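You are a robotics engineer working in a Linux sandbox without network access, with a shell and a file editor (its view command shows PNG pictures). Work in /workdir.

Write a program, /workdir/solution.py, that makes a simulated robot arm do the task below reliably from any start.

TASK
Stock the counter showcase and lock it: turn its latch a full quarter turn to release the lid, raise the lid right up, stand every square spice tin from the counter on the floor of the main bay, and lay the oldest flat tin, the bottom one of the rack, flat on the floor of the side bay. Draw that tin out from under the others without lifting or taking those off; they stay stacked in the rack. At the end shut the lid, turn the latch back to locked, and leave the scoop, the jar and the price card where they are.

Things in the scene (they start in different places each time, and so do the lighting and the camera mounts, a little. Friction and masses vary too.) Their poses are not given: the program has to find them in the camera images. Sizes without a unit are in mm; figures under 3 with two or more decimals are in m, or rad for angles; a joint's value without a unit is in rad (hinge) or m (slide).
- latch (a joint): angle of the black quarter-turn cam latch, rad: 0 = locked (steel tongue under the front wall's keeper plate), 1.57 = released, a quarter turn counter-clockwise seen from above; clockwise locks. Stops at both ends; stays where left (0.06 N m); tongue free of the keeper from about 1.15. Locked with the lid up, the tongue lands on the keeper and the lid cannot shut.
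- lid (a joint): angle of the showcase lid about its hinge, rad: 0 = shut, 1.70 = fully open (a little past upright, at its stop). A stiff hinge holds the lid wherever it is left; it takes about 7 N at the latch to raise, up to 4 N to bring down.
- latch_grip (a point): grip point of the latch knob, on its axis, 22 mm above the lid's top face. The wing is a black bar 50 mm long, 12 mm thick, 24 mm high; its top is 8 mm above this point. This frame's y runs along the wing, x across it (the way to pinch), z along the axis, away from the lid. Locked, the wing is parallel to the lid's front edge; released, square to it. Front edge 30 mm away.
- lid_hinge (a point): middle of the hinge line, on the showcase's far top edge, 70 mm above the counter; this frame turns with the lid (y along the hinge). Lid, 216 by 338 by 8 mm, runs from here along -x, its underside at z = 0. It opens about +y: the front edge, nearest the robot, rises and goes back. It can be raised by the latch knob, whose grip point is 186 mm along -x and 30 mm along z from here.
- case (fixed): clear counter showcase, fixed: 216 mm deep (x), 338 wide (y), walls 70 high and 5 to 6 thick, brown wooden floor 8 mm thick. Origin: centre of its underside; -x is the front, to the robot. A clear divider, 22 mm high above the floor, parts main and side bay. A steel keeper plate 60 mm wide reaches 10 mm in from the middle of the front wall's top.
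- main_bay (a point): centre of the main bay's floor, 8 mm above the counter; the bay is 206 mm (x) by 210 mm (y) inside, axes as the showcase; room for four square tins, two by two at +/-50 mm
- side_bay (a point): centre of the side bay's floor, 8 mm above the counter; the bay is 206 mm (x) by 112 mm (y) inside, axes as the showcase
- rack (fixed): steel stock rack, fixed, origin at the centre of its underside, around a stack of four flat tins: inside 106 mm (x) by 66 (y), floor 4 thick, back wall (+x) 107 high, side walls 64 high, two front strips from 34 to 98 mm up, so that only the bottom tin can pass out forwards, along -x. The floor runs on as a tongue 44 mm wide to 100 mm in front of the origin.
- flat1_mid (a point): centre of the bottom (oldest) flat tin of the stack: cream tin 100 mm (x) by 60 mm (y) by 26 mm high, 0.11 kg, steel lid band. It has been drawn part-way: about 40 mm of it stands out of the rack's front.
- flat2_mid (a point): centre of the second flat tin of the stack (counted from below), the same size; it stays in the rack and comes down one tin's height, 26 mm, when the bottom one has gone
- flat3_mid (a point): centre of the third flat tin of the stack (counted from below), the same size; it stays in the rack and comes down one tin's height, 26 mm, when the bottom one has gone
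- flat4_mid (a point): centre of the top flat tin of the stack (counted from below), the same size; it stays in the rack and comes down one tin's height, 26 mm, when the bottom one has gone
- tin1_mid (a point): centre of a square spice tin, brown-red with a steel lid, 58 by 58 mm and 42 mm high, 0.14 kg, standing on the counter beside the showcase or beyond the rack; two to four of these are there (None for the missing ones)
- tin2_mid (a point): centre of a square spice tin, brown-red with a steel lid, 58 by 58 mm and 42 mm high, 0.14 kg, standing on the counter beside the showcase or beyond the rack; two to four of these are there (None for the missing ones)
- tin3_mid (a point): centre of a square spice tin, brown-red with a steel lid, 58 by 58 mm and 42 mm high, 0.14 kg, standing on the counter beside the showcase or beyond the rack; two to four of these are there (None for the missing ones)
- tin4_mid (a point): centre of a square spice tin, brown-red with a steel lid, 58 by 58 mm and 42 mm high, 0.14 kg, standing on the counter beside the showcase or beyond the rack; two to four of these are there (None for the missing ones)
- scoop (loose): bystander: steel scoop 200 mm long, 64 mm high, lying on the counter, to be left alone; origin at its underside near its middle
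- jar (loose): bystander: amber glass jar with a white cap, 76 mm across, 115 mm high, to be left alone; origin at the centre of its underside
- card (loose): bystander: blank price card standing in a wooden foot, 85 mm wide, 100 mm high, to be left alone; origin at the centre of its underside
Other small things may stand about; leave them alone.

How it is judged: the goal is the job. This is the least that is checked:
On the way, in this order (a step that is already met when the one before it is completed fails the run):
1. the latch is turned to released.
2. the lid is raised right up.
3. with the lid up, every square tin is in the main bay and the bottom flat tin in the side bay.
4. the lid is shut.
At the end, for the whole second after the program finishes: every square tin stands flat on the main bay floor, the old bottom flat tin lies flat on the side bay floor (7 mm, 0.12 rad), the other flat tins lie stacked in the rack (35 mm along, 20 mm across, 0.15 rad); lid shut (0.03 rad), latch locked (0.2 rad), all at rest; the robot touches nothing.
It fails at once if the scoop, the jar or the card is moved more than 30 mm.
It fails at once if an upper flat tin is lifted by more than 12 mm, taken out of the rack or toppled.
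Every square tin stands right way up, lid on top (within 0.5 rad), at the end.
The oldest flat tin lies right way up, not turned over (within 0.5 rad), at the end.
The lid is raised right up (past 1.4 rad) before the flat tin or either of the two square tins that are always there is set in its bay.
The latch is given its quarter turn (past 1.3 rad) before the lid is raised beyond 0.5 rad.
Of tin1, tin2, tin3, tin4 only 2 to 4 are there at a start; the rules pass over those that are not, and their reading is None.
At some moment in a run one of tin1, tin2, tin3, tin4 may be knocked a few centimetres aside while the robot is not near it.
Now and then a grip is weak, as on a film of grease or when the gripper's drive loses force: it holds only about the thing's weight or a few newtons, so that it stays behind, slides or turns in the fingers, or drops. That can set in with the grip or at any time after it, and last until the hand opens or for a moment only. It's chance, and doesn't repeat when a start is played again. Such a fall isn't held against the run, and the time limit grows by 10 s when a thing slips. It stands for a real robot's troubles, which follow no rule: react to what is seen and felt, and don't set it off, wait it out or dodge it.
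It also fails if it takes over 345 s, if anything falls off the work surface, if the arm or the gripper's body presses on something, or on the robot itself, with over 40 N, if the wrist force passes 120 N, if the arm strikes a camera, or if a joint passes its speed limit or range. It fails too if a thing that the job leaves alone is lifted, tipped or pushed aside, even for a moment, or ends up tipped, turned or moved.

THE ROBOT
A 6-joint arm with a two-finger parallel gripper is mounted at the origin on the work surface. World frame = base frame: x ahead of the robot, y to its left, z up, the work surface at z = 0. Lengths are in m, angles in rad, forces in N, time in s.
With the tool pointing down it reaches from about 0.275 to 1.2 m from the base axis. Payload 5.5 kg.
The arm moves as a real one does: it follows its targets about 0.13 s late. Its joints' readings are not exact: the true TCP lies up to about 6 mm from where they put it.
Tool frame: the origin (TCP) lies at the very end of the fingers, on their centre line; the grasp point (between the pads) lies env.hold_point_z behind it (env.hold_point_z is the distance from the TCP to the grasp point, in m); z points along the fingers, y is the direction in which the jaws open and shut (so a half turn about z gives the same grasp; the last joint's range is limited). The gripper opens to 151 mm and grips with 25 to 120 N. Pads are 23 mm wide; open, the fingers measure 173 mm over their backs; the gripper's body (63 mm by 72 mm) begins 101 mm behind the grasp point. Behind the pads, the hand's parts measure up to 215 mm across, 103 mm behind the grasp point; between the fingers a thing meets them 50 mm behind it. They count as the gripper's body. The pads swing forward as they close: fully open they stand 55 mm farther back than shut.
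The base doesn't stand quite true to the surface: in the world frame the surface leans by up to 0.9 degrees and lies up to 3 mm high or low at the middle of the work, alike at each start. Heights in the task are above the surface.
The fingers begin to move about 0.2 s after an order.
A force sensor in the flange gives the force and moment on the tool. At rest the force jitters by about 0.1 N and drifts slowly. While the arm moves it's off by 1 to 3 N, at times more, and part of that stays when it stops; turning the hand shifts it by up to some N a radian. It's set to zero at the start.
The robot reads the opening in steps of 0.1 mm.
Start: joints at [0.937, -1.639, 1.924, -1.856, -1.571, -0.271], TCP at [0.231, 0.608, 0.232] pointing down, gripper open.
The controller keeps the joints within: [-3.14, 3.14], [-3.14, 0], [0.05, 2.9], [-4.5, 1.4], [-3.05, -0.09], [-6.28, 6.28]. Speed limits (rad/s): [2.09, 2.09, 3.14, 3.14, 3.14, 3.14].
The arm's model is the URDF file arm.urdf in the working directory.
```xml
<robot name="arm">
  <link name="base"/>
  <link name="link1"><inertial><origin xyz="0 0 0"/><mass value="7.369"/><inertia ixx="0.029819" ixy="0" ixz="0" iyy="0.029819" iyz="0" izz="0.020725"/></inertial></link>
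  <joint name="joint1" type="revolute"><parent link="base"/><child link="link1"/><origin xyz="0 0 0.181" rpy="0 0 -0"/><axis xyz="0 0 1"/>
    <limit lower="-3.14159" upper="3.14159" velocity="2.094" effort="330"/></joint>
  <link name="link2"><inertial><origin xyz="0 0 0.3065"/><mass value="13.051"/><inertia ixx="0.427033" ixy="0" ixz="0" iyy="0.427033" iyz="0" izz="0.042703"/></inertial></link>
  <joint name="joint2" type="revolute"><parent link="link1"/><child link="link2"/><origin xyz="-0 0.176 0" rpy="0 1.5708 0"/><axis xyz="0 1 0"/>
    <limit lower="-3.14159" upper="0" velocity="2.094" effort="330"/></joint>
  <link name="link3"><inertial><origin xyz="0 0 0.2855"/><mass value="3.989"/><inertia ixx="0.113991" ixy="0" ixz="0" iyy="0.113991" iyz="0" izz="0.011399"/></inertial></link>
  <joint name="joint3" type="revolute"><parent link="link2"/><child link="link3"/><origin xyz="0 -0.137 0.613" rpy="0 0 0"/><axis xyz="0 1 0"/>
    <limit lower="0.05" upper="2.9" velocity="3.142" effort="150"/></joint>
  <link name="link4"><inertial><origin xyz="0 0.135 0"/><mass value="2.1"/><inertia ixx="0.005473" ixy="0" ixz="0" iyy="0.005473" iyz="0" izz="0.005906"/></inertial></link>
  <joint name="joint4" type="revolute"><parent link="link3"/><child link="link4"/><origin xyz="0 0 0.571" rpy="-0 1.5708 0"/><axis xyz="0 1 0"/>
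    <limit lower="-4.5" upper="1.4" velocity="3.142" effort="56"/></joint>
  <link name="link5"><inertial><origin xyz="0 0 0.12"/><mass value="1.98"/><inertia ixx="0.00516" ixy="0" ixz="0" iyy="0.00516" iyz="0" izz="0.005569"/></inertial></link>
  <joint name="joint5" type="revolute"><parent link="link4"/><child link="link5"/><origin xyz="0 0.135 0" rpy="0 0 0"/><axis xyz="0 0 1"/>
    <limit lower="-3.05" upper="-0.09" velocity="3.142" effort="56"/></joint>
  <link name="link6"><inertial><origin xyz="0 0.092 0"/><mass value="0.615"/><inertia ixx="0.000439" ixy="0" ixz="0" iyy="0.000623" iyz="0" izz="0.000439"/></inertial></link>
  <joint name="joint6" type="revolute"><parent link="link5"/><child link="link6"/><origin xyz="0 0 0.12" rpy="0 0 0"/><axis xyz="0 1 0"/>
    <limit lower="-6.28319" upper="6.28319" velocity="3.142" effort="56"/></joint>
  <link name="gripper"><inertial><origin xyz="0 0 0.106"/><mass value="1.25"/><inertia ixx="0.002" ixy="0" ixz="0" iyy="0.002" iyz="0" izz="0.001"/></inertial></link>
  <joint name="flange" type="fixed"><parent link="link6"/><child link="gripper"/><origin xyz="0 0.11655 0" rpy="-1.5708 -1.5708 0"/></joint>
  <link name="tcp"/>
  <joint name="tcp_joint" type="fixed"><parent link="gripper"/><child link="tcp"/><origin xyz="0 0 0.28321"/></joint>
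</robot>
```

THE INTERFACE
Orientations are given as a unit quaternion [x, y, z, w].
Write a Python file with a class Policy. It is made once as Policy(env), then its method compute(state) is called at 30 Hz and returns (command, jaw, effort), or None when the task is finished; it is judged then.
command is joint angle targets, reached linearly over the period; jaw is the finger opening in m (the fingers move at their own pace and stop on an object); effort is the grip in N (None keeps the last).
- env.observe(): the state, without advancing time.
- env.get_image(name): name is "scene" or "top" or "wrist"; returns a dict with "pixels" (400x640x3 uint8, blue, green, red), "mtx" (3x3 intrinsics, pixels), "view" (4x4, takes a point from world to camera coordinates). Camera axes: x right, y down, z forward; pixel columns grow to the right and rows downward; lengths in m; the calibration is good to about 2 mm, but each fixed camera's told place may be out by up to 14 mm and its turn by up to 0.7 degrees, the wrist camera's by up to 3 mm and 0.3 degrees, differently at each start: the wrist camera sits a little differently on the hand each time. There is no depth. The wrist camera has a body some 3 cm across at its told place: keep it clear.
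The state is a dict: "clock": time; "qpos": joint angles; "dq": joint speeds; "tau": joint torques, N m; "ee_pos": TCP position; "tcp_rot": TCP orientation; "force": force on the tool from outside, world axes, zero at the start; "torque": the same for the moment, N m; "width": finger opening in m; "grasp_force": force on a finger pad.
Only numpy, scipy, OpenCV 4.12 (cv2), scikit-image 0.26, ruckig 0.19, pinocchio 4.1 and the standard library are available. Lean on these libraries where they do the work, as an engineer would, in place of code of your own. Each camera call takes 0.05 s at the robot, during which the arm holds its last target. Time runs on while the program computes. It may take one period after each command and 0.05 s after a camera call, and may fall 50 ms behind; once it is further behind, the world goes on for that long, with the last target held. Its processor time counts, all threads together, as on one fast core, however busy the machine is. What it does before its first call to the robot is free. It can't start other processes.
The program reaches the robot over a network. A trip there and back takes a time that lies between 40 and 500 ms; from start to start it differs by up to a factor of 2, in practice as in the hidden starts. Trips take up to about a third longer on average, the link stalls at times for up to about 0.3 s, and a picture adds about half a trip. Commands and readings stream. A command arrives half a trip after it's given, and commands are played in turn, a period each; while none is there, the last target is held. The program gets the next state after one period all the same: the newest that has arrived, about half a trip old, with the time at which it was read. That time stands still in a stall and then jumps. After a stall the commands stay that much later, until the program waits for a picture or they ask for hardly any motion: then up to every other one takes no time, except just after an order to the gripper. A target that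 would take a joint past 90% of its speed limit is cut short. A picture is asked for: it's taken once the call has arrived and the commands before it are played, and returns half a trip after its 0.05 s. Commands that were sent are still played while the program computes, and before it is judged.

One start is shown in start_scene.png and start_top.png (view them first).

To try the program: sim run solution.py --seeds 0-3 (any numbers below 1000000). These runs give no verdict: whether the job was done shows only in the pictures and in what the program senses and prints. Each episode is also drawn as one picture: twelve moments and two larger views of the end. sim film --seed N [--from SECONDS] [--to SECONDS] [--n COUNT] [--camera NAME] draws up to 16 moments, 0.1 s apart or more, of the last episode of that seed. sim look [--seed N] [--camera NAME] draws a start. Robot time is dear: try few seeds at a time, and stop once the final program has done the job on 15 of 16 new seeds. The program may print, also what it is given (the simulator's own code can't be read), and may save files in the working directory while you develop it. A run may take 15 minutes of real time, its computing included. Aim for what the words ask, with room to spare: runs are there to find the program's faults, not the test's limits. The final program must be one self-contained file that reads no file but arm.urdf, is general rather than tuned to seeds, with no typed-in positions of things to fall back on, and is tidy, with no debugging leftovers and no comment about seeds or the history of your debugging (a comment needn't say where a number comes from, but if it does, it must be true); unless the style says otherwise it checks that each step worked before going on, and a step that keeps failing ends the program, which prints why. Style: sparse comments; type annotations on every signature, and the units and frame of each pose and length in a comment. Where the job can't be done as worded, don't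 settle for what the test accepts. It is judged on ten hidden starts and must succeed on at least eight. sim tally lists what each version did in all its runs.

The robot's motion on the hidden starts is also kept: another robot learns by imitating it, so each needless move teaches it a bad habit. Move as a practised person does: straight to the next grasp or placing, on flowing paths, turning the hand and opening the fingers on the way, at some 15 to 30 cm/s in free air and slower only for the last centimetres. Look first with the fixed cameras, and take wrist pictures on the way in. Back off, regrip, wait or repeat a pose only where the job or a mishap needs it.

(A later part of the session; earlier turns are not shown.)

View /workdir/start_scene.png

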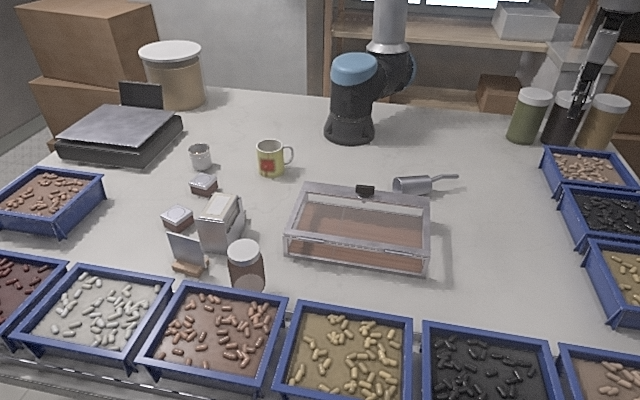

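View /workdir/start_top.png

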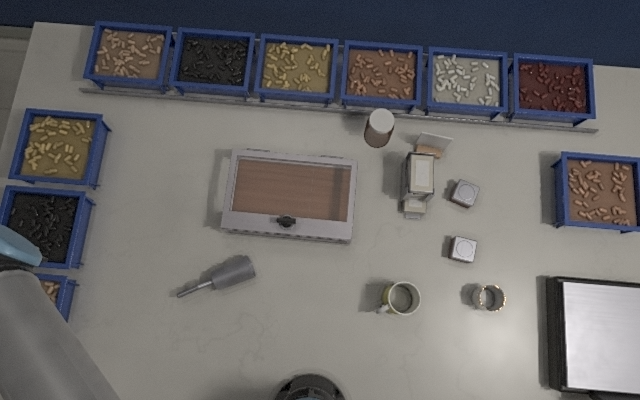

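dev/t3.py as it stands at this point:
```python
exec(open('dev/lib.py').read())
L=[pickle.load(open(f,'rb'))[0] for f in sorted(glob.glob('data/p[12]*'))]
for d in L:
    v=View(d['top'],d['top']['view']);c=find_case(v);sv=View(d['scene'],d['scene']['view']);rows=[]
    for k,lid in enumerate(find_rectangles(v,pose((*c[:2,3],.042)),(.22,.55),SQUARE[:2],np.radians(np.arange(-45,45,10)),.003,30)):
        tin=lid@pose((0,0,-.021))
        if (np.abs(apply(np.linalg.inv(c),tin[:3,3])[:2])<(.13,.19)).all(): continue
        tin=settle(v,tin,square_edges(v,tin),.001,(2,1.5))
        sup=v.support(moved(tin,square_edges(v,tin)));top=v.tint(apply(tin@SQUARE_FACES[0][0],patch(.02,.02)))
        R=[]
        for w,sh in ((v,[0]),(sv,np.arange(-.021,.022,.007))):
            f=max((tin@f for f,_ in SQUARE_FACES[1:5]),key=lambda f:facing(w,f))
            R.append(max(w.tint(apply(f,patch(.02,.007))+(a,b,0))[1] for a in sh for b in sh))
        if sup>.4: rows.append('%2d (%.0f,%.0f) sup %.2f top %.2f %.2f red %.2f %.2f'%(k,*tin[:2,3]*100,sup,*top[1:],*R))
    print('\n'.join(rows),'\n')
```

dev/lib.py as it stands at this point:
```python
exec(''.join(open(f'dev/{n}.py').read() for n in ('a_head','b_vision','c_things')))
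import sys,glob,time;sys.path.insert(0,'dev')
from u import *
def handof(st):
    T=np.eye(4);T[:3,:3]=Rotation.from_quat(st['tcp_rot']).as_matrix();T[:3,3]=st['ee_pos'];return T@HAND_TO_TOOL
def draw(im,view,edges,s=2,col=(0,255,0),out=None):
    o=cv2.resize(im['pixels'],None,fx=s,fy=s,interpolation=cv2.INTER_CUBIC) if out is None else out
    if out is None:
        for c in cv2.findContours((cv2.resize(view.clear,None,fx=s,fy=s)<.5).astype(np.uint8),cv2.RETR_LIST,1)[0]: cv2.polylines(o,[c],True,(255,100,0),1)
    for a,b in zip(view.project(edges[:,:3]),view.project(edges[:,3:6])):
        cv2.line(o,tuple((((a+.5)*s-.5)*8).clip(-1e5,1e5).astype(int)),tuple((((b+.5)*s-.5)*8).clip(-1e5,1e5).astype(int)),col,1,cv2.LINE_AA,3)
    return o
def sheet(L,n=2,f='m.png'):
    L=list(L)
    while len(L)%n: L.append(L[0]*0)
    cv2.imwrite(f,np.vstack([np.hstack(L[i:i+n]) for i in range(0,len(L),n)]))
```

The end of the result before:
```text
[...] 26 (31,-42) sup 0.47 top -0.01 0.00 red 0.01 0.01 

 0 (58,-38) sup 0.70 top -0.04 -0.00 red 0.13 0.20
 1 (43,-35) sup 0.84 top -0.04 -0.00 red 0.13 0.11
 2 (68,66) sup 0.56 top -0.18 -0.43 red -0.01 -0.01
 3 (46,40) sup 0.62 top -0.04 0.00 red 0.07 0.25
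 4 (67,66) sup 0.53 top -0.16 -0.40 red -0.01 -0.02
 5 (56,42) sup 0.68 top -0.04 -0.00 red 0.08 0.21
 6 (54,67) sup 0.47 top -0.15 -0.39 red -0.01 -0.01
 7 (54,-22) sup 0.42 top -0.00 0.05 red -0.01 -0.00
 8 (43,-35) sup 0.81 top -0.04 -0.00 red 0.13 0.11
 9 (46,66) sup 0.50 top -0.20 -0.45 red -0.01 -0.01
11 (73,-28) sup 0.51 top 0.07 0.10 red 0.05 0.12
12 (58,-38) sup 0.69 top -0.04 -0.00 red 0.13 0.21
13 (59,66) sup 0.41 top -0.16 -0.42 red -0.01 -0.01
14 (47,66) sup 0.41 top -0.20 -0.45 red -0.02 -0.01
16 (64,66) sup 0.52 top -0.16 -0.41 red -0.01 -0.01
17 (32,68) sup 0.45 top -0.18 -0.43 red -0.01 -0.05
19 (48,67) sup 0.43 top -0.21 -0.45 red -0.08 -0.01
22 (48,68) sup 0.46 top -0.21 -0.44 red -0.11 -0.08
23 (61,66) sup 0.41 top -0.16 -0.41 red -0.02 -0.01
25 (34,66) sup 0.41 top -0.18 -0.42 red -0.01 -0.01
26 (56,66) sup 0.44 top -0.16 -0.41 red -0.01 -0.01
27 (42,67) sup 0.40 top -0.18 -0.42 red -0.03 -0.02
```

```bash
cd /workdir; cat >> dev/c_things.py <<'E'

def hide_fixtures(view: View, case: Array) -> None:
    """Leave out the blue bins and the showcase."""
    view.clear[cv2.dilate((view.colour[..., 2] < -.22).astype(np.uint8), np.ones((9, 9), np.uint8)) > 0] = 0
    view.hide(apply(case, corners((.23, .35, .08)) + (0, 0, .04)))


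def find_rack(top: View, case: Array) -> Array:
    """Rough pose of the rack, from the top tin of its stack."""
    ground = pose(case[:3, 3] + (.05, 0, TOP_OF_STACK - FLAT[2] / 2))
    found = find_flats(top, ground, (.13, .48), np.radians(np.arange(-21, 22, 7)), .003, 10)
    if not found or found[0][0] < .3:
        raise Failure("the rack is not to be seen")
    return found[0][1] @ pose((0, 0, -TOP_OF_STACK))


def survey_squares(top: View, scene: View, case: Array) -> list[Array]:
    """Rough poses of the square tins beside the showcase: a square in the top picture with red sides in both."""
    drift = centre_on_knob(scene, case, .05)[:3, 3] - case[:3, 3]  # m, world: the two cameras' disagreement

    def side_redness(view: View, tin: Array, shifts: Sequence[Any]) -> float:
        side = max((tin @ face for face, _ in SQUARE_FACES[1:5]), key=lambda face: facing(view, face))
        return max(np.nan_to_num(view.tint(apply(side, patch(.02, .007)) + shift)[1]) for shift in shifts)

    found = []
    for lid in find_rectangles(top, pose(case[:3, 3] + (0, 0, SQUARE[2])), (.165, .6), SQUARE[:2],
                               np.radians(np.arange(-45, 45, 7.5)), .003, 30):
        tin = lid @ pose((0, 0, -SQUARE[2] / 2))
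        tin = settle(top, tin, square_edges(top, tin), .001, (2, 1.5))
        above = side_redness(top, tin, [0])
        if above > .012 and (np.abs(top.tint(apply(lid, patch(.02, .02)))[1:]) < (.08, .16)).all():
            aside = side_redness(scene, tin, drift + patch(.015, .015))
            found.append((top.support(moved(tin, square_edges(top, tin))) + 2 * min(above, .1) + 1.5 * min(aside, .2), tin))
    return [tin for score, tin in apart(found, .06)[:4] if score > .76]


def bare_edges(tin: Array, rack: Array) -> Array:
    """Those of the bottom flat tin's edges (its own frame) that stand out of the rack."""
    return FLAT_TOP[moved(np.linalg.inv(rack) @ tin, FLAT_TOP)[:, [0, 3]].max(1) < RACK_FRONT - .004]


def find_bottom_flat(view: View, rack: Array) -> tuple[float, Array]:
    """Score and pose of the flat tin on the rack's floor, however far it has been drawn."""
    def score(tin: Array) -> float:
        edges = bare_edges(tin, rack)
        return view.support(moved(tin, edges)) if len(edges) else 0

    level = RACK_FLOOR + FLAT[2] / 2
    tin = max((rack @ pose((x, y, level)) for x in np.arange(-.135, -.02, .002) for y in (-.003, 0, .003)), key=score)
    edges = bare_edges(tin, rack)
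    tin = tin @ nudge(fit(view, lambda p: moved(tin @ nudge(p), edges), (.003, .003, .001, .01, 1e-5, 1e-5), (3, 2)))
    return score(tin), tin


def find_held_flat(view: View, grip: Array, tin: Array) -> tuple[float, float, Array]:
    """Score, droop (rad) and pose of a flat tin gripped about grip's y axis, which lay at tin when gripped."""
    def slipped(droop: float, slide: float, sink: float = 0) -> Array:
        pivot = pose(grip[:3, 3]) @ pose(-tin[:3, 3]) @ tin
        return pivot @ pose((0, 0, -sink), pitch=droop) @ pose((slide, 0, 0)) @ np.linalg.inv(pivot) @ tin

    def score(guess: tuple[float, ...]) -> float:
        held = slipped(*guess)
        return view.support(moved(held, FLAT_TOP)) if facing(view, held @ pose((0, 0, FLAT[2] / 2))) > .1 else 0

    guess = np.array(max(product(np.arange(0, 1.3, .1), np.arange(-.002, .021, .002)), key=score) + (0,))
    guess += fit(view, lambda p: moved(slipped(*(guess + p)), FLAT_TOP), (.1, .003, .002), (3, 2))
    return score(tuple(guess)), float(guess[0]), slipped(*guess)

E
cat > dev/d_arm.py <<'E'

# ---------------------------------------------------------------- moving the arm

Steps = Generator[None, None, Any]  # yields once a period
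FAST, NEAR, SLOW = .28, .12, .04  # m/s
ACCELERATION = .9  # m/s^2
LEVER = np.array([1, 1, 1, .17, .3, .3])  # m of path per m or rad of [x, y, z, yaw, pitch, roll]


@dataclass
class Via:
    """A point of the hand's path."""
    hand: Array  # pose of the hand frame
    speed: float = FAST  # m/s, on the way to it
    round: float = .05  # m, how early the corner here is cut
    jaw: float | None = None  # m, opening ordered on passing it


def coordinates(frame: Array) -> Array:
    """[x, y, z (m), yaw, pitch, roll (rad)] of a pose, in the world frame."""
    return np.r_[frame[:3, 3], pin.rpy.matrixToRpy(frame[:3, :3])[::-1]]


def timed_path(start: Array, vias: Sequence[Via]) -> tuple[Array, Array]:
    """Hand coordinates for each period along the vias with corners rounded, and how many vias lie behind."""
    knots = np.array([coordinates(h) for h in (start, *(v.hand for v in vias))])
    knots[:, 3] = np.unwrap(knots[:, 3], discont=1.6 * np.pi)
    knots *= LEVER
    legs = np.linalg.norm(np.diff(knots, axis=0), axis=1) + 1e-9
    cut = np.array([0, *(v.round for v in vias[:-1]), 0], float)
    share = np.minimum(1, legs / (cut[:-1] + cut[1:] + 1e-9))
    cut[1:-1] *= np.minimum(share[:-1], share[1:])
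    points, limit, passed = [knots[0]], [0.], [0]
    for k, via in enumerate(vias):
        corner, back = knots[k + 1], (knots[k] - knots[k + 1]) / legs[k]
        enter, straight = corner + back * cut[k + 1], legs[k] - cut[k] - cut[k + 1]
        run = np.linspace(points[-1], enter, int(straight / .001) + 3)[1:] if straight > 1e-5 else []
        points += list(run)
        limit += [via.speed] * len(run)
        passed += [k] * len(run)
        if cut[k + 1] > 0:
            leave = corner + (knots[k + 2] - corner) / legs[k + 1] * cut[k + 1]
            for u in np.linspace(0, 1, int(cut[k + 1] / .001) + 5)[1:]:
                points.append((1 - u) ** 2 * enter + 2 * u * (1 - u) * corner + u ** 2 * leave)
                limit.append((1 - u) * via.speed + u * vias[k + 1].speed)
                passed.append(k + (u > .5))
    if len(points) < 3:
        return knots[-1:] / LEVER, np.array([len(vias)])
    step = np.diff(points, axis=0)
    length = np.linalg.norm(step, axis=1) + 1e-9
    bend = np.linalg.norm(np.diff(step / length[:, None], axis=0), axis=1) / length[1:]
    squared = np.r_[0, np.minimum(np.square(limit[1:-1]), ACCELERATION / (bend + 1e-6)), 0]
    gain = 2 * ACCELERATION * np.r_[0, np.cumsum(length)]
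    speed = np.sqrt(np.maximum(0, np.minimum(gain + np.minimum.accumulate(squared - gain),
                                             np.minimum.accumulate((squared + gain)[::-1])[::-1] - gain)))
    clock = np.r_[0, np.cumsum(2 * length / (speed[:-1] + speed[1:] + 1e-6))]
    ticks = np.arange(-DT, clock[-1] + 3 * DT, DT)
    path = np.stack([np.interp(ticks, clock, column) for column in np.transpose(points)], 1)
    return uniform_filter1d(path, 5, axis=0, mode="nearest") / LEVER, np.interp(ticks, clock, passed).astype(int)


class Arm:
    """Joint targets, gripper orders and pictures."""

    def __init__(self, env: Any) -> None:
        self.env = env
        self.model = pin.buildModelFromUrdf("arm.urdf")
        self.data, self.tcp = self.model.createData(), self.model.getFrameId("tcp")
        self.state = env.observe()
        self.joints, self.jaw, self.effort = np.array(self.state["qpos"]), self.state["width"], 25.
        self.hand = self.measured()  # pose last ordered
        image = env.get_image("wrist")
        self.mount = image["view"] @ self.hand  # hand frame to told camera frame
        self.correction = calibrate_wrist(image, self.hand)

    def measured(self) -> Array:
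        """Pose of the hand in the newest reading."""
        tool = pose(self.state["ee_pos"])
        tool[:3, :3] = Rotation.from_quat(self.state["tcp_rot"]).as_matrix()
        return tool @ HAND_TO_TOOL

    def fixed_view(self, name: str) -> View:
        image = self.env.get_image(name)
        return View(image, image["view"])

    def look(self) -> tuple[View, Array]:
        """A wrist picture with the fingers left out, and the hand's pose when it was taken."""
        image = self.env.get_image("wrist")
        self.state = self.env.observe()
        view, hand = View(image, self.correction @ image["view"]), np.linalg.inv(image["view"]) @ self.mount
        for part in hand_parts(self.state["width"]):
            view.hide(apply(hand, part))
        return view, hand

    def aim(self, hand: Array) -> None:
        """Set the joint targets for a hand pose."""
        goal, q = pin.SE3(hand @ HAND_TO_TOOL), self.joints.copy()
        for _ in range(12):
            pin.framesForwardKinematics(self.model, self.data, q)
            error = pin.log(self.data.oMf[self.tcp].actInv(goal)).vector
            if np.abs(error).max() < 1e-6:
                break
            q += np.linalg.solve(pin.computeFrameJacobian(self.model, self.data, q, self.tcp), error)
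        if (np.abs(q - self.joints).max() > .15 or (q < self.model.lowerPositionLimit).any()
                or (q > self.model.upperPositionLimit).any()):
            raise Failure("a pose is out of the arm's reach")
        self.joints, self.hand = q, hand

    def move(self, *vias: Via, halt: Callable[[], bool] = lambda: False,
             touch: Callable[[], bool] = lambda: False) -> Steps:
        """Follow the vias; False if it braked on halt, or went back to where touch was felt."""
        path, passed = timed_path(self.hand, vias)
        for k, point in enumerate(path):
            if touch():
                for back in np.linspace(coordinates(self.hand), coordinates(self.measured()), 4)[1:]:
                    self.aim(nudge(back))
                    yield
                return False
            if halt():
                for place in k - 1 + np.cumsum(np.linspace(.85, .1, 7)):
                    self.aim(nudge(np.array([np.interp(place, np.arange(len(path)), c) for c in path.T])))
                    yield
                return False
            self.jaw = next((v.jaw for v in reversed(vias[:passed[k]]) if v.jaw is not None), self.jaw)
            self.aim(nudge(point))
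            yield
        return True

    def wait(self, seconds: float, until: Callable[[], bool] = lambda: False) -> Steps:
        for _ in range(round(seconds / DT)):
            if until():
                return True
            yield
        return False

    def pushed(self, limit: float) -> Callable[[], bool]:
        """A test of whether the force on the hand has changed by over limit (N) from now."""
        rest = np.array(self.state["force"])
        return lambda: bool(np.linalg.norm(self.state["force"] - rest) > limit)

    def holds(self, width: float) -> bool:
        return abs(self.state["width"] - width) < .004

    def grip(self, width: float, effort: float) -> Steps:
        """Close on a thing of a width (m); whether it is held."""
        self.jaw, self.effort = max(width - .012, 0), effort
        firm = yield from self.wait(1.2, lambda: (self.holds(width) and self.state["grasp_force"] > .6 * effort)
                                    or self.state["width"] < width - .006)
        return self.holds(width) and (firm or self.state["grasp_force"] > 0)

    def release(self, opening: float) -> Steps:
        """Open to a width (m)."""
        self.jaw, start = opening, self.state["width"]
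        yield from self.wait(1.5, lambda: self.state["width"] > min(start + .002, opening - .001))

E
cat > dev/e_task.py <<'E'

# ---------------------------------------------------------------- the job

TRIES = 5
WING, KNOB_OPENING = .012, .036  # m
SQUARE_DEPTH, FLAT_DEPTH = .006, .003  # m, how far below a tin's centre the finger ends reach
LOOK_HEIGHT, CARRY_HEIGHT = .135, .095  # m above the counter: of the TCP, of a carried tin's underside
RACK_LEAN = -.14  # rad, keeps the finger links off the stack
# Places (m, case frame), set towards the low divider so that the knuckles clear the side walls.
SLOTS = [MAIN_BAY + (x, y) for x in (.043, -.043) for y in (.029, -.054)]
FLAT_SLOT = SIDE_BAY + (0, .007)


def lifted(frame: Array, height: float) -> Array:
    """A pose raised by a height (m) along the world's z."""
    return pose((0, 0, height)) @ frame


class Policy:
    def __init__(self, env: Any) -> None:
        self.env = env
        self.arm = Arm(env)
        self.case = self.rack = np.eye(4)
        self.lid, self.latch = 0., 0.
        self.loose: list[Array] = []  # poses of the square tins still to be stocked
        self.stocked: list[Array] = []
        self.steps = self.job()

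    def compute(self, state: dict[str, Any]) -> tuple[Array, float, float] | None:
        self.arm.state = state
        try:
            next(self.steps)
        except StopIteration:
            return None
        except Failure as reason:
            print(f"Stopped: {reason}.")
            return None
        return self.arm.joints, self.arm.jaw, self.arm.effort

    def job(self) -> Steps:
        top, scene = self.arm.fixed_view("top"), self.arm.fixed_view("scene")
        self.case = find_case(top)
        hide_fixtures(top, self.case)
        self.rack = find_rack(top, self.case)
        self.loose = survey_squares(top, scene, self.case)
        yield from self.open_case()
        yield from self.stock_squares()
        yield from self.stock_flat()
        yield from self.shut_case()
        print("Done: the showcase is stocked and locked.")

    # -- places

    def local(self, frame: Array) -> Array:
        """Position (m, case frame) of a pose."""
        return apply(np.linalg.inv(self.case), frame[:3, 3])

    def at_height(self, frame: Array, height: float) -> Array:
        """A pose moved to a height (m) above the counter."""
        return lifted(frame, height - self.local(frame)[2])

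    def route(self, start: Array, goal: Array, height: float, carrying: bool) -> list[Via]:
        """Vias from above start to above goal at a height (m): round the raised lid and, with a load, the rack."""
        a, b = self.local(start), self.local(goal)
        rack = self.local(self.rack @ pose((RACK_FRONT, 0, 0)))
        gates = [(y, .05) for y in (-.235, .235)]  # m, case frame: at this y, keep x below that
        if carrying:
            gates += [(rack[1] + y, rack[0] - .055) for y in (-.045, .045)]
        vias = []
        for y, x in sorted(gates, key=lambda gate: abs(gate[0] - a[1])):
            if (y - a[1]) * (b[1] - y) > 0 and np.interp(abs(y - a[1]), (0, abs(b[1] - a[1])), (a[0], b[0])) > x:
                vias.append(apply(self.case, (x, y, height)))
        spots = np.array([start[:3, 3], *vias, goal[:3, 3]])
        way = np.cumsum(np.linalg.norm(np.diff(spots[:, :2], axis=0), axis=1))
        turn = coordinates(start)[3:] + np.outer(way / (way[-1] + 1e-9), (coordinates(goal) - coordinates(start))[3:])
        return [Via(pose(spot, *angles), round=.07) for spot, angles in zip(vias, turn)]

    def travel(self, goal: Array, opening: float) -> Steps:
        """Take the empty hand clear of where it is, then to a pose."""
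        hand, vias = self.arm.hand, []
        if self.local(hand)[0] > HINGE[0] - .03 and abs(self.local(hand)[1]) < .17 and self.local(hand)[2] > .2:
            hand = self.case @ pose((.135, .1 * self.local(goal)[1], .32), 0, .55)
            vias = [Via(self.arm.hand @ pose((0, 0, .045)), round=.03), Via(hand, round=.04, jaw=opening)]
        elif self.local(hand)[2] < LOOK_HEIGHT - .02:
            hand = self.at_height(hand, LOOK_HEIGHT)
            vias = [Via(hand, round=.05, jaw=opening)]
        else:
            self.arm.jaw = opening
        if self.local(hand)[2] < .2:
            vias += self.route(hand, goal, LOOK_HEIGHT, False)
        yield from self.arm.move(*vias, Via(goal))

    # -- lid and latch

    def on_knob(self, lid: float, latch: float) -> Array:
        """Hand pose that pinches the wing; as the lid rises the hand leans less, and the wing swivels in the pads."""
        return lid_pose(self.case, lid) @ pose(KNOB) @ pose((0, 0, .0015), latch - RELEASED, -.58 * lid) @ pose((0, 0, -.0105))

    def swing(self, start: float, end: float) -> list[Via]:
        angles = np.linspace(start, end, int(abs(end - start) / .1) + 2)[1:]
        return [Via(self.on_knob(a, RELEASED), .2 if abs(a - end) > .12 else .08) for a in angles]

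    def lost_knob(self) -> bool:
        return not self.arm.holds(WING)

    def pinch_knob(self, *vias: Via) -> Steps:
        grip = self.on_knob(self.lid, self.latch)
        reached = yield from self.arm.move(*vias, Via(grip @ pose((0, 0, .04)), round=.02), Via(grip, NEAR))
        return reached and (yield from self.arm.grip(WING, 25))

    def leave_knob(self) -> Steps:
        """Let go, draw back and read the lid's and the latch's angles."""
        yield from self.arm.release(KNOB_OPENING)
        yield from self.arm.move(Via(self.arm.hand @ pose((0, 0, .06))))
        view, _ = self.arm.look()
        self.lid = read_lid(view, self.case)
        self.latch = read_latch(view, lid_pose(self.case, self.lid))

    def open_case(self) -> Steps:
        self.arm.jaw = KNOB_OPENING
        yield from self.arm.move(Via(self.on_knob(0, 0) @ pose((-.035, .02, .11))))
        view, _ = self.arm.look()
        self.case, score = fit_shut_case(view, self.case)
        if score < .4:
            raise Failure("the wrist camera cannot make out the showcase")
        self.latch = read_latch(view, lid_pose(self.case, 0))
        for _ in range(TRIES):
            held = yield from self.pinch_knob()
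            if held and self.latch < RELEASED - .1:
                held = yield from self.arm.move(Via(self.on_knob(self.lid, RELEASED)), halt=self.lost_knob)
            if held:
                yield from self.arm.move(*self.swing(self.lid, LID_UP - .01), halt=self.lost_knob)
            yield from self.leave_knob()
            if self.lid > LID_UP - .1:
                return
        raise Failure("the lid will not stay in the fingers to be raised")

    def shut_case(self) -> Steps:
        self.arm.jaw = KNOB_OPENING
        way = [Via(self.case @ pose((.06, 0, .33), 0, .45), round=.07)]
        self.latch = RELEASED
        for _ in range(TRIES):
            held = yield from self.pinch_knob(*way)
            way = []
            if held and self.lid > .02:
                held = yield from self.arm.move(*self.swing(self.lid, -.01), halt=self.lost_knob)
            if held:
                yield from self.arm.move(Via(self.on_knob(0, 0)), halt=self.lost_knob)
            yield from self.leave_knob()
            if self.lid < .04 and self.latch < .12:
                return
        raise Failure("the lid will not shut and lock")

    # -- tins

    def carry(self, tin: Array, hand: Array, slot: Array, size: Array, clear: float) -> Steps:
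        """Take the gripped tin up and to above slot, its underside clear (m) above the counter; False if it is lost."""
        start, goal = (lifted(h, clear + size[2] / 2 - self.local(t)[2])
                       for t, h in ((tin, self.arm.hand), (slot, hand)))
        vias = [Via(start, round=.045), *self.route(start, goal, self.local(goal)[2], True), Via(goal)]
        return (yield from self.arm.move(*vias, halt=lambda: not self.arm.holds(size[1])))

    def set_down(self, hand: Array, width: float) -> Steps:
        """Lower the gripped tin until it rests with the hand at a pose, and let go; False if it is lost or held up."""
        yield from self.arm.move(Via(lifted(hand, .02), .2, .01), Via(lifted(hand, -.001), SLOW),
                                 touch=self.arm.pushed(12), halt=lambda: not self.arm.holds(width))
        down = self.arm.holds(width) and self.arm.hand[2, 3] < hand[2, 3] + .025
        if down:
            yield from self.arm.release(width + .007)
        return down

    def stock_squares(self) -> Steps:
        while self.loose:
            self.loose.sort(key=lambda t: (self.local(t)[1] < 0, self.local(t)[0]))
            tin = self.loose.pop(0)
            above = self.at_height(pose(tin[:3, 3] - (.02, 0, 0), wrap(heading(tin), np.pi / 2)), LOOK_HEIGHT)
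            yield from self.travel(above, .086)
            view, _ = self.arm.look()
            found = find_squares(view, self.case @ pose((*self.local(tin)[:2], 0)), (.09, .09), .002, 6)
            tin = min((t for s, t in found if s > .45), key=lambda t: distance(t, tin))
            tin = tin @ pose(yaw=wrap(heading(tin), np.pi / 2) - heading(tin))
            hold = pose((0, 0, -SQUARE_DEPTH - pad_setback(SQUARE[1])))
            yield from self.arm.move(Via(lifted(tin @ hold, .045), round=.03), Via(tin @ hold, NEAR))
            yield from self.arm.grip(SQUARE[1], 30)
            slot = pose((*SLOTS[len(self.stocked)], FLOOR + SQUARE[2] / 2))
            yield from self.carry(tin, self.case @ slot @ hold, self.case @ slot, SQUARE, CARRY_HEIGHT)
            view, _ = self.arm.look()
            yield from self.set_down(self.case @ slot @ hold, SQUARE[1])
            self.stocked.append(self.case @ slot)

    def stock_flat(self) -> Steps:
        yield from self.travel(self.rack @ pose((-.07, 0, .15), pitch=RACK_LEAN), .086)
        view, _ = self.arm.look()
        stack = find_flats(view, self.case @ pose((*self.local(self.rack)[:2], TOP_OF_STACK - FLAT[2] / 2),
                                                  heading(self.rack) - heading(self.case)),
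                           (.04, .04), np.radians((-6, 0, 6)), .002, 3)
        self.rack = stack[0][1] @ pose((0, 0, -TOP_OF_STACK))
        score, tin = find_bottom_flat(view, self.rack)
        along = apply(np.linalg.inv(self.rack), tin[:3, 3])[0]
        pivot = pose((min(0, RACK_FRONT - .022 - along), 0, -FLAT_DEPTH), pitch=RACK_LEAN)
        hold = pivot @ pose((0, 0, -pad_setback(FLAT[1])))
        grip = tin @ hold
        yield from self.arm.move(Via(grip @ pose((-.004, 0, .05)), round=.03), Via(grip, NEAR))
        yield from self.arm.grip(FLAT[1], 45)
        draw = self.rack @ pose((RACK_FRONT - .062 - along, 0, .001)) @ np.linalg.inv(self.rack)
        yield from self.arm.move(Via(draw @ grip, .1))
        view, hand = self.arm.look()
        print(find_held_flat(view, hand @ pose((0, 0, .013)), hand @ np.linalg.inv(hold))[:2])
        slot = self.case @ pose((*FLAT_SLOT, FLOOR + FLAT[2] / 2))
        yield from self.carry(draw @ tin, slot @ hold, slot, FLAT, CARRY_HEIGHT)
        view, hand = self.arm.look()
        print(find_held_flat(view, hand @ pose((0, 0, .013)), hand @ np.linalg.inv(hold))[:2])
        yield from self.set_down(slot @ hold, FLAT[1])
        yield from self.arm.move(Via(lifted(self.arm.hand, .1)), Via(self.case @ pose((.03, 0, .22))))
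        self.arm.look()
E
cat > dev/z_debug.py <<'E'

import pickle as _pk, time as _tm
class _Env:
    def __init__(s, env): s.env=env; s.pics=[]; s.pol=None
    def observe(s): return s.env.observe()
    def get_image(s, n):
        im=s.env.get_image(n); p=s.pol
        s.pics.append(dict(im,name=n,st=s.env.observe(),case=p.case.copy() if p else None,rack=p.rack.copy() if p else None,where=p.where() if p else '')); return im
_P=Policy
class Policy(_P):
    def __init__(s, env):
        s.e=_Env(env); s.log=[]; s.last=None; s.seen=0; _P.__init__(s, s.e); s.e.pol=s
    def where(s):
        import sys
        f=sys._getframe(); out=[]
        while f: out.append(f.f_code.co_name); f=f.f_back
        return '/'.join(out[3:5])
    def stack(s):
        g=s.steps; out=[]
        while g is not None and g.gi_frame is not None: out.append(g.gi_frame.f_code.co_name); g=g.gi_yieldfrom
        return '/'.join(out[1:])
    def compute(s, st):
        try: r=_P.compute(s, st)
        except Exception:
            import traceback; print(traceback.format_exc()); r=None
        r=s.hook(r)
        s.log.append((st, coordinates(s.arm.hand), s.arm.jaw, s.stack(), s.lid, s.latch))
        if r is None:
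            name=f'data/r_{_tm.time():.3f}.pkl'; print(name, 'case', coordinates(s.case).round(4), 'stocked', len(s.stocked))
            _pk.dump((s.e.pics,s.log,s.arm.correction,s.arm.mount),open(name,'wb'))
        return r
    def hook(s, r): return r
E
cat > dev/build.sh <<'E'
cd /workdir; cat dev/a_head.py dev/b_vision.py dev/c_things.py dev/d_arm.py dev/e_task.py > solution.py; cat solution.py dev/z_debug.py $1 > dev/run.py
E
sed -i "s/('a_head','b_vision','c_things')/('a_head','b_vision','c_things','d_arm','e_task')/" dev/lib.py
cat > dev/t3.py <<'E'
exec(open('dev/lib.py').read())
L=[pickle.load(open(f,'rb'))[0] for f in sorted(glob.glob('data/p[12]*'))]
for d in L:
    t=time.time();v=View(d['top'],d['top']['view']);c=find_case(v);sv=View(d['scene'],d['scene']['view']);hide_fixtures(v,c)
    r=find_rack(v,c);print(coordinates(r)[:4],[(p[:2,3]*100).round().tolist() for p in survey_squares(v,sv,c)],time.time()-t)
E
python3 dev/t3.py; sh dev/build.sh; sim run dev/run.py --seeds 0
```

```text
[ 0.6245 -0.2169  0.0001 -0.0151] [[60.0, -37.0], [46.0, -38.0], [58.0, 41.0]] 0.2860720157623291
[ 0.6236 -0.2218  0.0002 -0.1286] [[59.0, -39.0], [59.0, 41.0], [47.0, 42.0], [46.0, -36.0]] 0.28476953506469727
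[ 0.594  -0.2271  0.     -0.11  ] [[57.0, 40.0], [56.0, -38.0], [44.0, -37.0]] 0.3244626522064209
[ 0.5855 -0.2085  0.0002  0.0793] [[45.0, -35.0], [44.0, 43.0], [55.0, 42.0], [56.0, -34.0]] 0.2879009246826172
[ 0.5947 -0.2386 -0.     -0.0678] [[45.0, 41.0], [46.0, -38.0]] 0.31611180305480957
[ 0.5857 -0.2291  0.     -0.177 ] [[45.0, 40.0], [45.0, -36.0], [59.0, -39.0], [58.0, 39.0]] 0.320681095123291
[ 0.5983 -0.2195  0.      0.0313] [[43.0, 39.0], [44.0, -38.0], [59.0, -38.0]] 0.25745248794555664
[ 0.619  -0.2416  0.     -0.0404] [[58.0, 40.0], [44.0, 39.0], [59.0, -39.0], [43.0, -39.0]] 0.28983449935913086
[ 0.6215 -0.2292  0.     -0.0182] [[44.0, 41.0], [58.0, 39.0]] 0.28835320472717285
[ 0.627  -0.2108  0.0001  0.1172] [[46.0, 42.0], [61.0, -38.0], [58.0, 42.0]] 0.2693779468536377
[ 0.6021 -0.2305  0.0001  0.1095] [[58.0, -37.0], [56.0, 39.0]] 0.2886648178100586
[ 0.5794 -0.2181 -0.     -0.0854] [[56.0, 39.0], [58.0, -39.0], [43.0, -37.0]] 0.29041337966918945
[ 0.5997 -0.2223  0.0001 -0.1279] [[43.0, -35.0], [58.0, -38.0], [56.0, 42.0], [46.0, 40.0]] 0.28485894203186035
seed 0: ran (13.88 s, 0.22 s of it while the program computed)
  peaks (forces smoothed over 0.04 s; joint_speed as a share of its limit): {'wrist_N': 19.28, 'joint_speed': 0.52}
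  printed:
    Traceback (most recent call last):
      File "/workdir/dev/run.py", line 873, in compute
        try: r=_P.compute(s, st)
               ~~~~~~~~~~^^^^^^^
      File "/workdir/dev/run.py", line 667, in compute
        next(self.steps)
        ~~~~^^^^^^^^^^^^
      File "/workdir/dev/run.py", line 682, in job
        yield from self.stock_squares()
      File "/workdir/dev/run.py", line 815, in stock_squares
        tin = min((t for s, t in found if s > .45), key=lambda t: distance(t, tin))
    ValueError: min() iterable argument is empty
    
    data/r_1799221063.240.pkl case [ 5.414e-01  1.013e-01  1.200e-03 -9.090e-02 -4.000e-04  2.200e-03] stocked 0
seed 0 drawn, picture: /workdir/pics/film_15_0.png
1 run
```

```bash
cd /workdir; cat >> dev/lib.py <<'E'
class Run:
    def __init__(s,k=-1):
        fs=sorted(glob.glob('data/r_*'));s.f=fs[k] if isinstance(k,int) else [f for f in fs if k in f][0]
        s.pics,s.log,s.fix,s.mount=pickle.load(open(s.f,'rb'))
    def view(s,i):
        im=s.pics[i]
        if im['name']!='wrist': return View(im,im['view'])
        v=View(im,s.fix@im['view']);v.hand=np.linalg.inv(im['view'])@s.mount
        for p in hand_parts(im['st']['width']): v.hide(apply(v.hand,p))
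        return v
    def table(s,a=0,b=999,n=3):
        for st,c,j,w,l,la in s.log[::n]:
            if a<=st['clock']<=b: print('%6.2f'%st['clock'],(c[:3]*1e3).round(1),c[3:5].round(2),'F',st['force'].round(1),'w %.1f/%.0f g %.0f'%(st['width']*1e3,j*1e3,st['grasp_force']),w,'%.2f %.2f'%(l,la))
    def pictures(s,idx=None,n=3):
        O=[]
        for i in idx or range(len(s.pics)):
            o=s.pics[i]['pixels'].copy();cv2.putText(o,f"{i} {s.pics[i]['st']['clock']:.1f} {s.pics[i]['where']}",(4,14),0,.5,(0,255,255));O.append(o)
        sheet(O,n)
E
python3 -c "
exec(open('dev/lib.py').read());r=Run();r.table(3,11);r.pictures()
v=r.view(-1);print(find_squares(v,pose((.58,.41,0)),(.09,.09),.002,6))"
```

View /workdir/m.png

```text
  3.01 [493.4 139.4 201. ] [-1.68 -0.  ] F [-3.4 -2.1 -0.1] w 36.0/36 g 0 open_case/move 0.00 0.00
  3.11 [493.4 139.2 200.9] [-1.68  0.  ] F [-0.9  0.2 -0.6] w 36.0/36 g 0 open_case/pinch_knob/move 0.00 0.33
  3.39 [492.6 138.3 198.9] [-1.67  0.  ] F [-2.8  0.3  0.1] w 36.0/36 g 0 open_case/pinch_knob/move 0.00 0.33
  3.49 [489.4 135.1 191.7] [-1.63  0.  ] F [-3.2  1.   0.2] w 36.0/36 g 0 open_case/pinch_knob/move 0.00 0.33
  3.59 [483.6 129.  178.3] [-1.56  0.  ] F [-2.4  1.4  0.3] w 36.0/36 g 0 open_case/pinch_knob/move 0.00 0.33
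  3.69 [475.9 120.9 160.4] [-1.47  0.  ] F [-2.6  0.3  0.8] w 36.0/36 g 0 open_case/pinch_knob/move 0.00 0.33
  3.78 [468.8 113.5 142.8] [-1.39  0.  ] F [-2.5  0.3  1.9] w 36.0/36 g 0 open_case/pinch_knob/move 0.00 0.33
  3.88 [464.8 109.3 126.2] [-1.35  0.  ] F [-2.2 -0.1  0.2] w 36.0/36 g 0 open_case/pinch_knob/move 0.00 0.33
  3.99 [463.8 108.2 111.7] [-1.34  0.  ] F [-5.3  0.8  1.1] w 36.0/36 g 0 open_case/pinch_knob/move 0.00 0.33
  4.09 [463.7 108.2 100.1] [-1.33  0.  ] F [-5.3 -0.9 -0. ] w 36.0/36 g 0 open_case/pinch_knob/move 0.00 0.33
  4.19 [463.7 108.2  93.4] [-1.33  0.  ] F [-5.1 -1.6 -0.3] w 36.0/36 g 0 open_case/pinch_knob/move 0.00 0.33
  4.29 [463.7 108.2  92.2] [-1.33  0.  ] F [-5.7 -0.3 -0.7] w 36.0/36 g 0 open_case/pinch_knob/move 0.00 0.33
  4.39 [463.7 108.2  92.2] [-1.33  0.  ] F [-6.   0.  -1.2] w 36.0/0 g 0 open_case/pinch_knob/grip/wait 0.00 0.33
  4.48 [463.7 108.2  92.2] [-1.33  0.  ] F [-5.4  0.  -0.2] w 36.0/0 g 0 open_case/pinch_knob/grip/wait 0.00 0.33
  4.59 [463.7 108.2  92.2] [-1.33  0.  ] F [-5.1 -0.4 -0.1] w 36.0/0 g 0 open_case/pinch_knob/grip/wait 0.00 0.33
  4.69 [463.7 108.2  92.2] [-1.33  0.  ] F [-5.8 -0.5  0.2] w 25.7/0 g 0 open_case/pinch_knob/grip/wait 0.00 0.33
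  4.79 [463.7 108.2  92.2] [-1.33  0.  ] F [-14.7 -13.1  12.9] w 10.6/0 g 26 open_case/move 0.00 0.33
  4.89 [463.7 108.2  92.2] [-1.32  0.  ] F [-13.2  -8.7   8.3] w 10.6/0 g 26 open_case/move 0.00 0.33
  4.99 [463.7 108.2  92.2] [-1.26  0.  ] F [-13.1  -9.    8.7] w 10.6/0 g 26 open_case/move 0.00 0.33
  5.09 [463.7 108.2  92.2] [-1.14  0.  ] F [-13.5  -8.7   8.4] w 10.6/0 g 26 open_case/move 0.00 0.33
  5.19 [463.7 108.2  92.2] [-0.99  0.  ] F [-14.2 -10.3   9.3] w 10.6/0 g 26 open_case/move 0.00 0.33
  5.29 [463.7 108.2  92.2] [-0.82  0.  ] F [-14.2  -9.6   9.1] w 10.6/0 g 26 open_case/move 0.00 0.33
  5.39 [463.7 108.2  92.2] [-0.66  0.  ] F [-16.2  -9.3   8.8] w 10.6/0 g 26 open_case/move 0.00 0.33
  5.49 [463.7 108.2  92.2] [-0.49  0.  ] F [-17.5 -11.7  10.8] w 10.6/0 g 26 open_case/move 0.00 0.33
  5.59 [463.7 108.2  92.2] [-0.33  0.  ] F [-20.1 -11.4  11.1] w 10.6/0 g 26 open_case/move 0.00 0.33
  5.69 [463.7 108.2  92.2] [-0.2 -0. ] F [-19.3 -13.6  11.4] w 10.6/0 g 26 open_case/move 0.00 0.33
  5.79 [463.7 108.2  92.2] [-0.12 -0.  ] F [-19.7 -16.1  11.3] w 10.6/0 g 26 open_case/move 0.00 0.33
  5.89 [463.7 108.2  92.2] [-0.09 -0.  ] F [-20.5 -17.8  11.5] w 10.6/0 g 26 open_case/move 0.00 0.33
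  5.99 [463.7 108.2  92.3] [-0.09 -0.  ] F [-20.1 -16.5  11.1] w 10.6/0 g 26 open_case/move 0.00 0.33
  6.09 [464.2 108.1  94.7] [-0.09  0.01] F [-20.4 -17.8  10.2] w 10.6/0 g 26 open_case/move 0.00 0.33
  6.19 [465.9 107.9 103. ] [-0.09  0.02] F [-18.9 -19.1   6.5] w 10.6/0 g 25 open_case/move 0.00 0.33
  6.29 [468.4 107.7 113.7] [-0.09  0.05] F [-12.7 -20.3  -7. ] w 10.4/0 g 25 open_case/move 0.00 0.33
  6.39 [470.4 107.5 120.6] [-0.09  0.07] F [-13.7 -19.9  -8.5] w 10.4/0 g 25 open_case/move 0.00 0.33
  6.49 [473.3 107.2 129.1] [-0.09  0.09] F [-17.2 -19.2  -7.9] w 10.4/0 g 25 open_case/move 0.00 0.33
  6.59 [478.8 106.7 142.5] [-0.09  0.12] F [-17.5 -19.8  -7.4] w 10.4/0 g 25 open_case/move 0.00 0.33
  6.69 [486.3 106.  157.2] [-0.09  0.15] F [-15.5 -19.9  -7.2] w 10.4/0 g 25 open_case/move 0.00 0.33
  6.78 [495.  105.1 171.3] [-0.09  0.19] F [-20.4 -21.2  -6.3] w 10.4/0 g 25 open_case/move 0.00 0.33
  6.89 [505.  104.2 184.5] [-0.09  0.23] F [-22.7 -21.4  -1.3] w 10.4/0 g 25 open_case/move 0.00 0.33
  6.99 [516.1 103.2 196.7] [-0.09  0.27] F [-22.9 -21.6  -1. ] w 10.4/0 g 25 open_case/move 0.00 0.33
  7.09 [528.2 102.  207.9] [-0.09  0.3 ] F [-24.1 -21.2   0.7] w 10.4/0 g 25 open_case/move 0.00 0.33
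  7.19 [541.3 100.8 217.9] [-0.09  0.34] F [-22.3 -21.9   1.5] w 10.4/0 g 25 open_case/move 0.00 0.33
  7.29 [555.2  99.5 226.7] [-0.09  0.38] F [-22.5 -23.7   0.2] w 10.4/0 g 25 open_case/move 0.00 0.33
  7.39 [569.9  98.2 234.3] [-0.09  0.42] F [-20.6 -23.1   2.6] w 10.4/0 g 25 open_case/move 0.00 0.33
  7.49 [585.1  96.8 240.4] [-0.09  0.45] F [-19.6 -23.    2.2] w 10.4/0 g 25 open_case/move 0.00 0.33
  7.58 [600.9  95.3 245.2] [-0.09  0.49] F [-17.2 -24.5  -0.2] w 10.4/0 g 26 open_case/move 0.00 0.33
  7.69 [617.   93.8 248.5] [-0.09  0.53] F [-18.4 -24.4   0.9] w 10.4/0 g 26 open_case/move 0.00 0.33
  7.79 [633.3  92.3 250.4] [-0.09  0.57] F [-17.4 -24.6   0.8] w 10.4/0 g 26 open_case/move 0.00 0.33
  7.89 [649.3  90.9 250.8] [-0.09  0.6 ] F [-16.3 -24.6   1. ] w 10.4/0 g 26 open_case/move 0.00 0.33
  7.99 [662.   89.7 250.2] [-0.09  0.63] F [-18.4 -26.5   0.3] w 10.4/0 g 26 open_case/move 0.00 0.33
  8.09 [670.1  89.  249.3] [-0.09  0.65] F [-16.6 -24.9   2.4] w 10.4/0 g 26 open_case/move 0.00 0.33
  8.19 [676.6  88.4 248.2] [-0.09  0.67] F [-15.6 -24.9   3.3] w 10.4/0 g 27 open_case/move 0.00 0.33
  8.29 [683.1  87.8 247. ] [-0.09  0.68] F [-15.2 -25.9   2.3] w 10.4/0 g 27 open_case/move 0.00 0.33
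  8.38 [689.5  87.2 245.6] [-0.09  0.7 ] F [-17.3 -25.6   2.1] w 10.4/0 g 27 open_case/move 0.00 0.33
  8.49 [694.1  86.8 244.5] [-0.09  0.71] F [-16.7 -25.6   2.1] w 10.4/0 g 27 open_case/move 0.00 0.33
  8.59 [695.2  86.7 244.3] [-0.09  0.71] F [-16.6 -26.    0.5] w 10.4/0 g 27 open_case/move 0.00 0.33
  8.69 [695.2  86.7 244.3] [-0.09  0.71] F [-15.9 -25.9   2. ] w 10.4/36 g 28 open_case/leave_knob/release/wait 0.00 0.33
  8.79 [695.2  86.7 244.3] [-0.09  0.71] F [-15.4 -25.7   1.5] w 10.4/36 g 28 open_case/leave_knob/release/wait 0.00 0.33
  8.89 [695.2  86.7 244.3] [-0.09  0.71] F [-17.  -25.5   0.6] w 10.4/36 g 28 open_case/leave_knob/release/wait 0.00 0.33
  8.99 [695.6  86.7 244.7] [-0.09  0.71] F [-9.  -9.2  6.6] w 20.7/36 g 0 open_case/leave_knob/move 0.00 0.33
  9.09 [698.8  86.4 248.5] [-0.09  0.71] F [-9.9 -9.7  5.8] w 35.4/36 g 0 open_case/leave_knob/move 0.00 0.33
  9.19 [707.5  85.6 258.7] [-0.09  0.71] F [ -9.8 -10.3   5.5] w 36.0/36 g 0 open_case/leave_knob/move 0.00 0.33
  9.29 [719.9  84.4 273.1] [-0.09  0.71] F [-9.  -9.5  3.9] w 36.0/36 g 0 open_case/leave_knob/move 0.00 0.33
  9.39 [729.5  83.5 284.4] [-0.09  0.71] F [-11.2  -9.2   4.9] w 36.0/36 g 0 open_case/leave_knob/move 0.00 0.33
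  9.45 [733.5  83.1 289.1] [-0.09  0.71] F [-9.1 -9.2  5.7] w 36.0/36 g 0 open_case/leave_knob/move 0.00 0.33
  9.59 [734.1  83.1 289.8] [-0.09  0.71] F [-6.8 -9.7  7.5] w 36.0/36 g 0 open_case/leave_knob/move 0.00 0.33
  9.93 [735.1  83.  290.9] [-0.09  0.71] F [-8.6 -9.5  6.1] w 36.0/36 g 0 stock_squares/travel/move 1.66 1.57
 10.03 [740.   82.5 296.6] [-0.09  0.71] F [-9.5 -9.5  5.2] w 36.0/36 g 0 stock_squares/travel/move 1.66 1.57
 10.12 [748.1  82.2 307.5] [-0.09  0.71] F [-9.  -8.3  4.8] w 36.0/36 g 0 stock_squares/travel/move 1.66 1.57
 10.22 [751.6  83.6 317. ] [-0.09  0.7 ] F [-10.6  -8.8   4.5] w 36.0/36 g 0 stock_squares/travel/move 1.66 1.57
 10.32 [746.3  87.7 321.9] [-0.09  0.68] F [-8.3 -9.2  5.4] w 36.0/36 g 0 stock_squares/travel/move 1.66 1.57
 10.43 [732.   94.8 322.9] [-0.09  0.65] F [-7.1 -9.5  5.9] w 36.0/36 g 0 stock_squares/travel/move 1.66 1.57
 10.53 [711.5 104.6 322.1] [-0.09  0.61] F [ -7.4 -10.5   6. ] w 36.0/36 g 0 stock_squares/travel/move 1.66 1.57
 10.62 [691.1 117.6 318.9] [-0.09  0.57] F [ -6.3 -10.7   5.8] w 36.0/36 g 0 stock_squares/travel/move 1.66 1.57
 10.72 [675.5 134.6 311.1] [-0.1   0.52] F [ -7.5 -10.4   5.5] w 36.0/86 g 0 stock_squares/travel/move 1.66 1.57
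 10.82 [665.2 154.3 299.5] [-0.1   0.48] F [-10.  -11.6   5.2] w 36.0/86 g 0 stock_squares/travel/move 1.66 1.57
 10.93 [657.2 174.9 286.7] [-0.11  0.45] F [-10.2 -11.4   4.6] w 36.0/86 g 0 stock_squares/travel/move 1.66 1.57
[]
```

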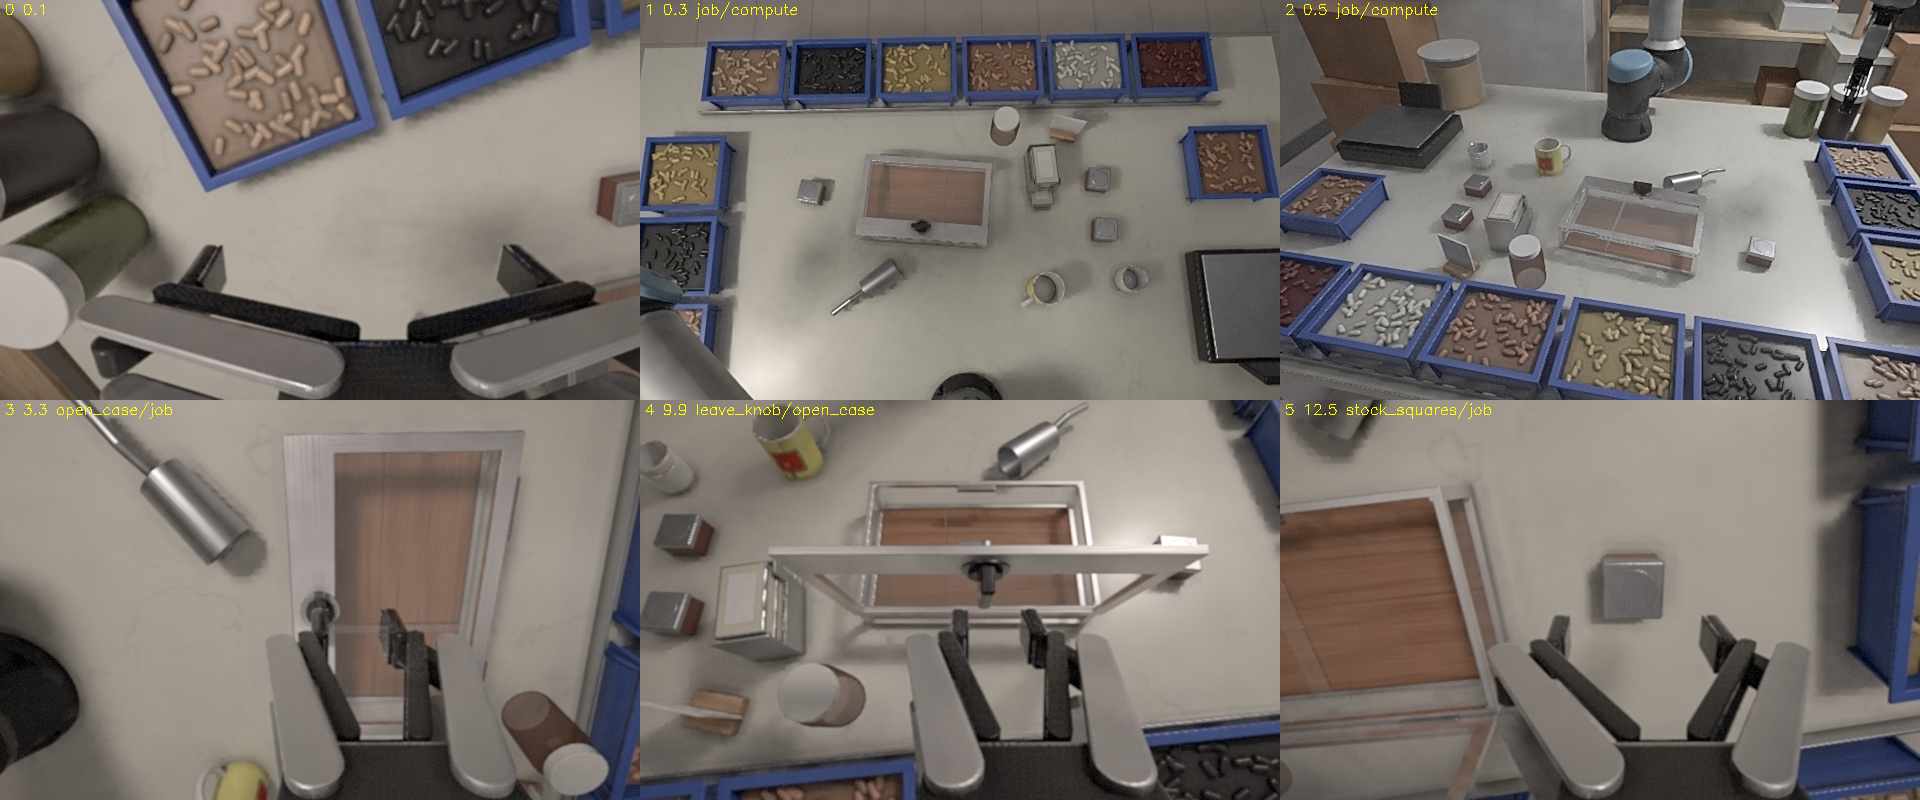

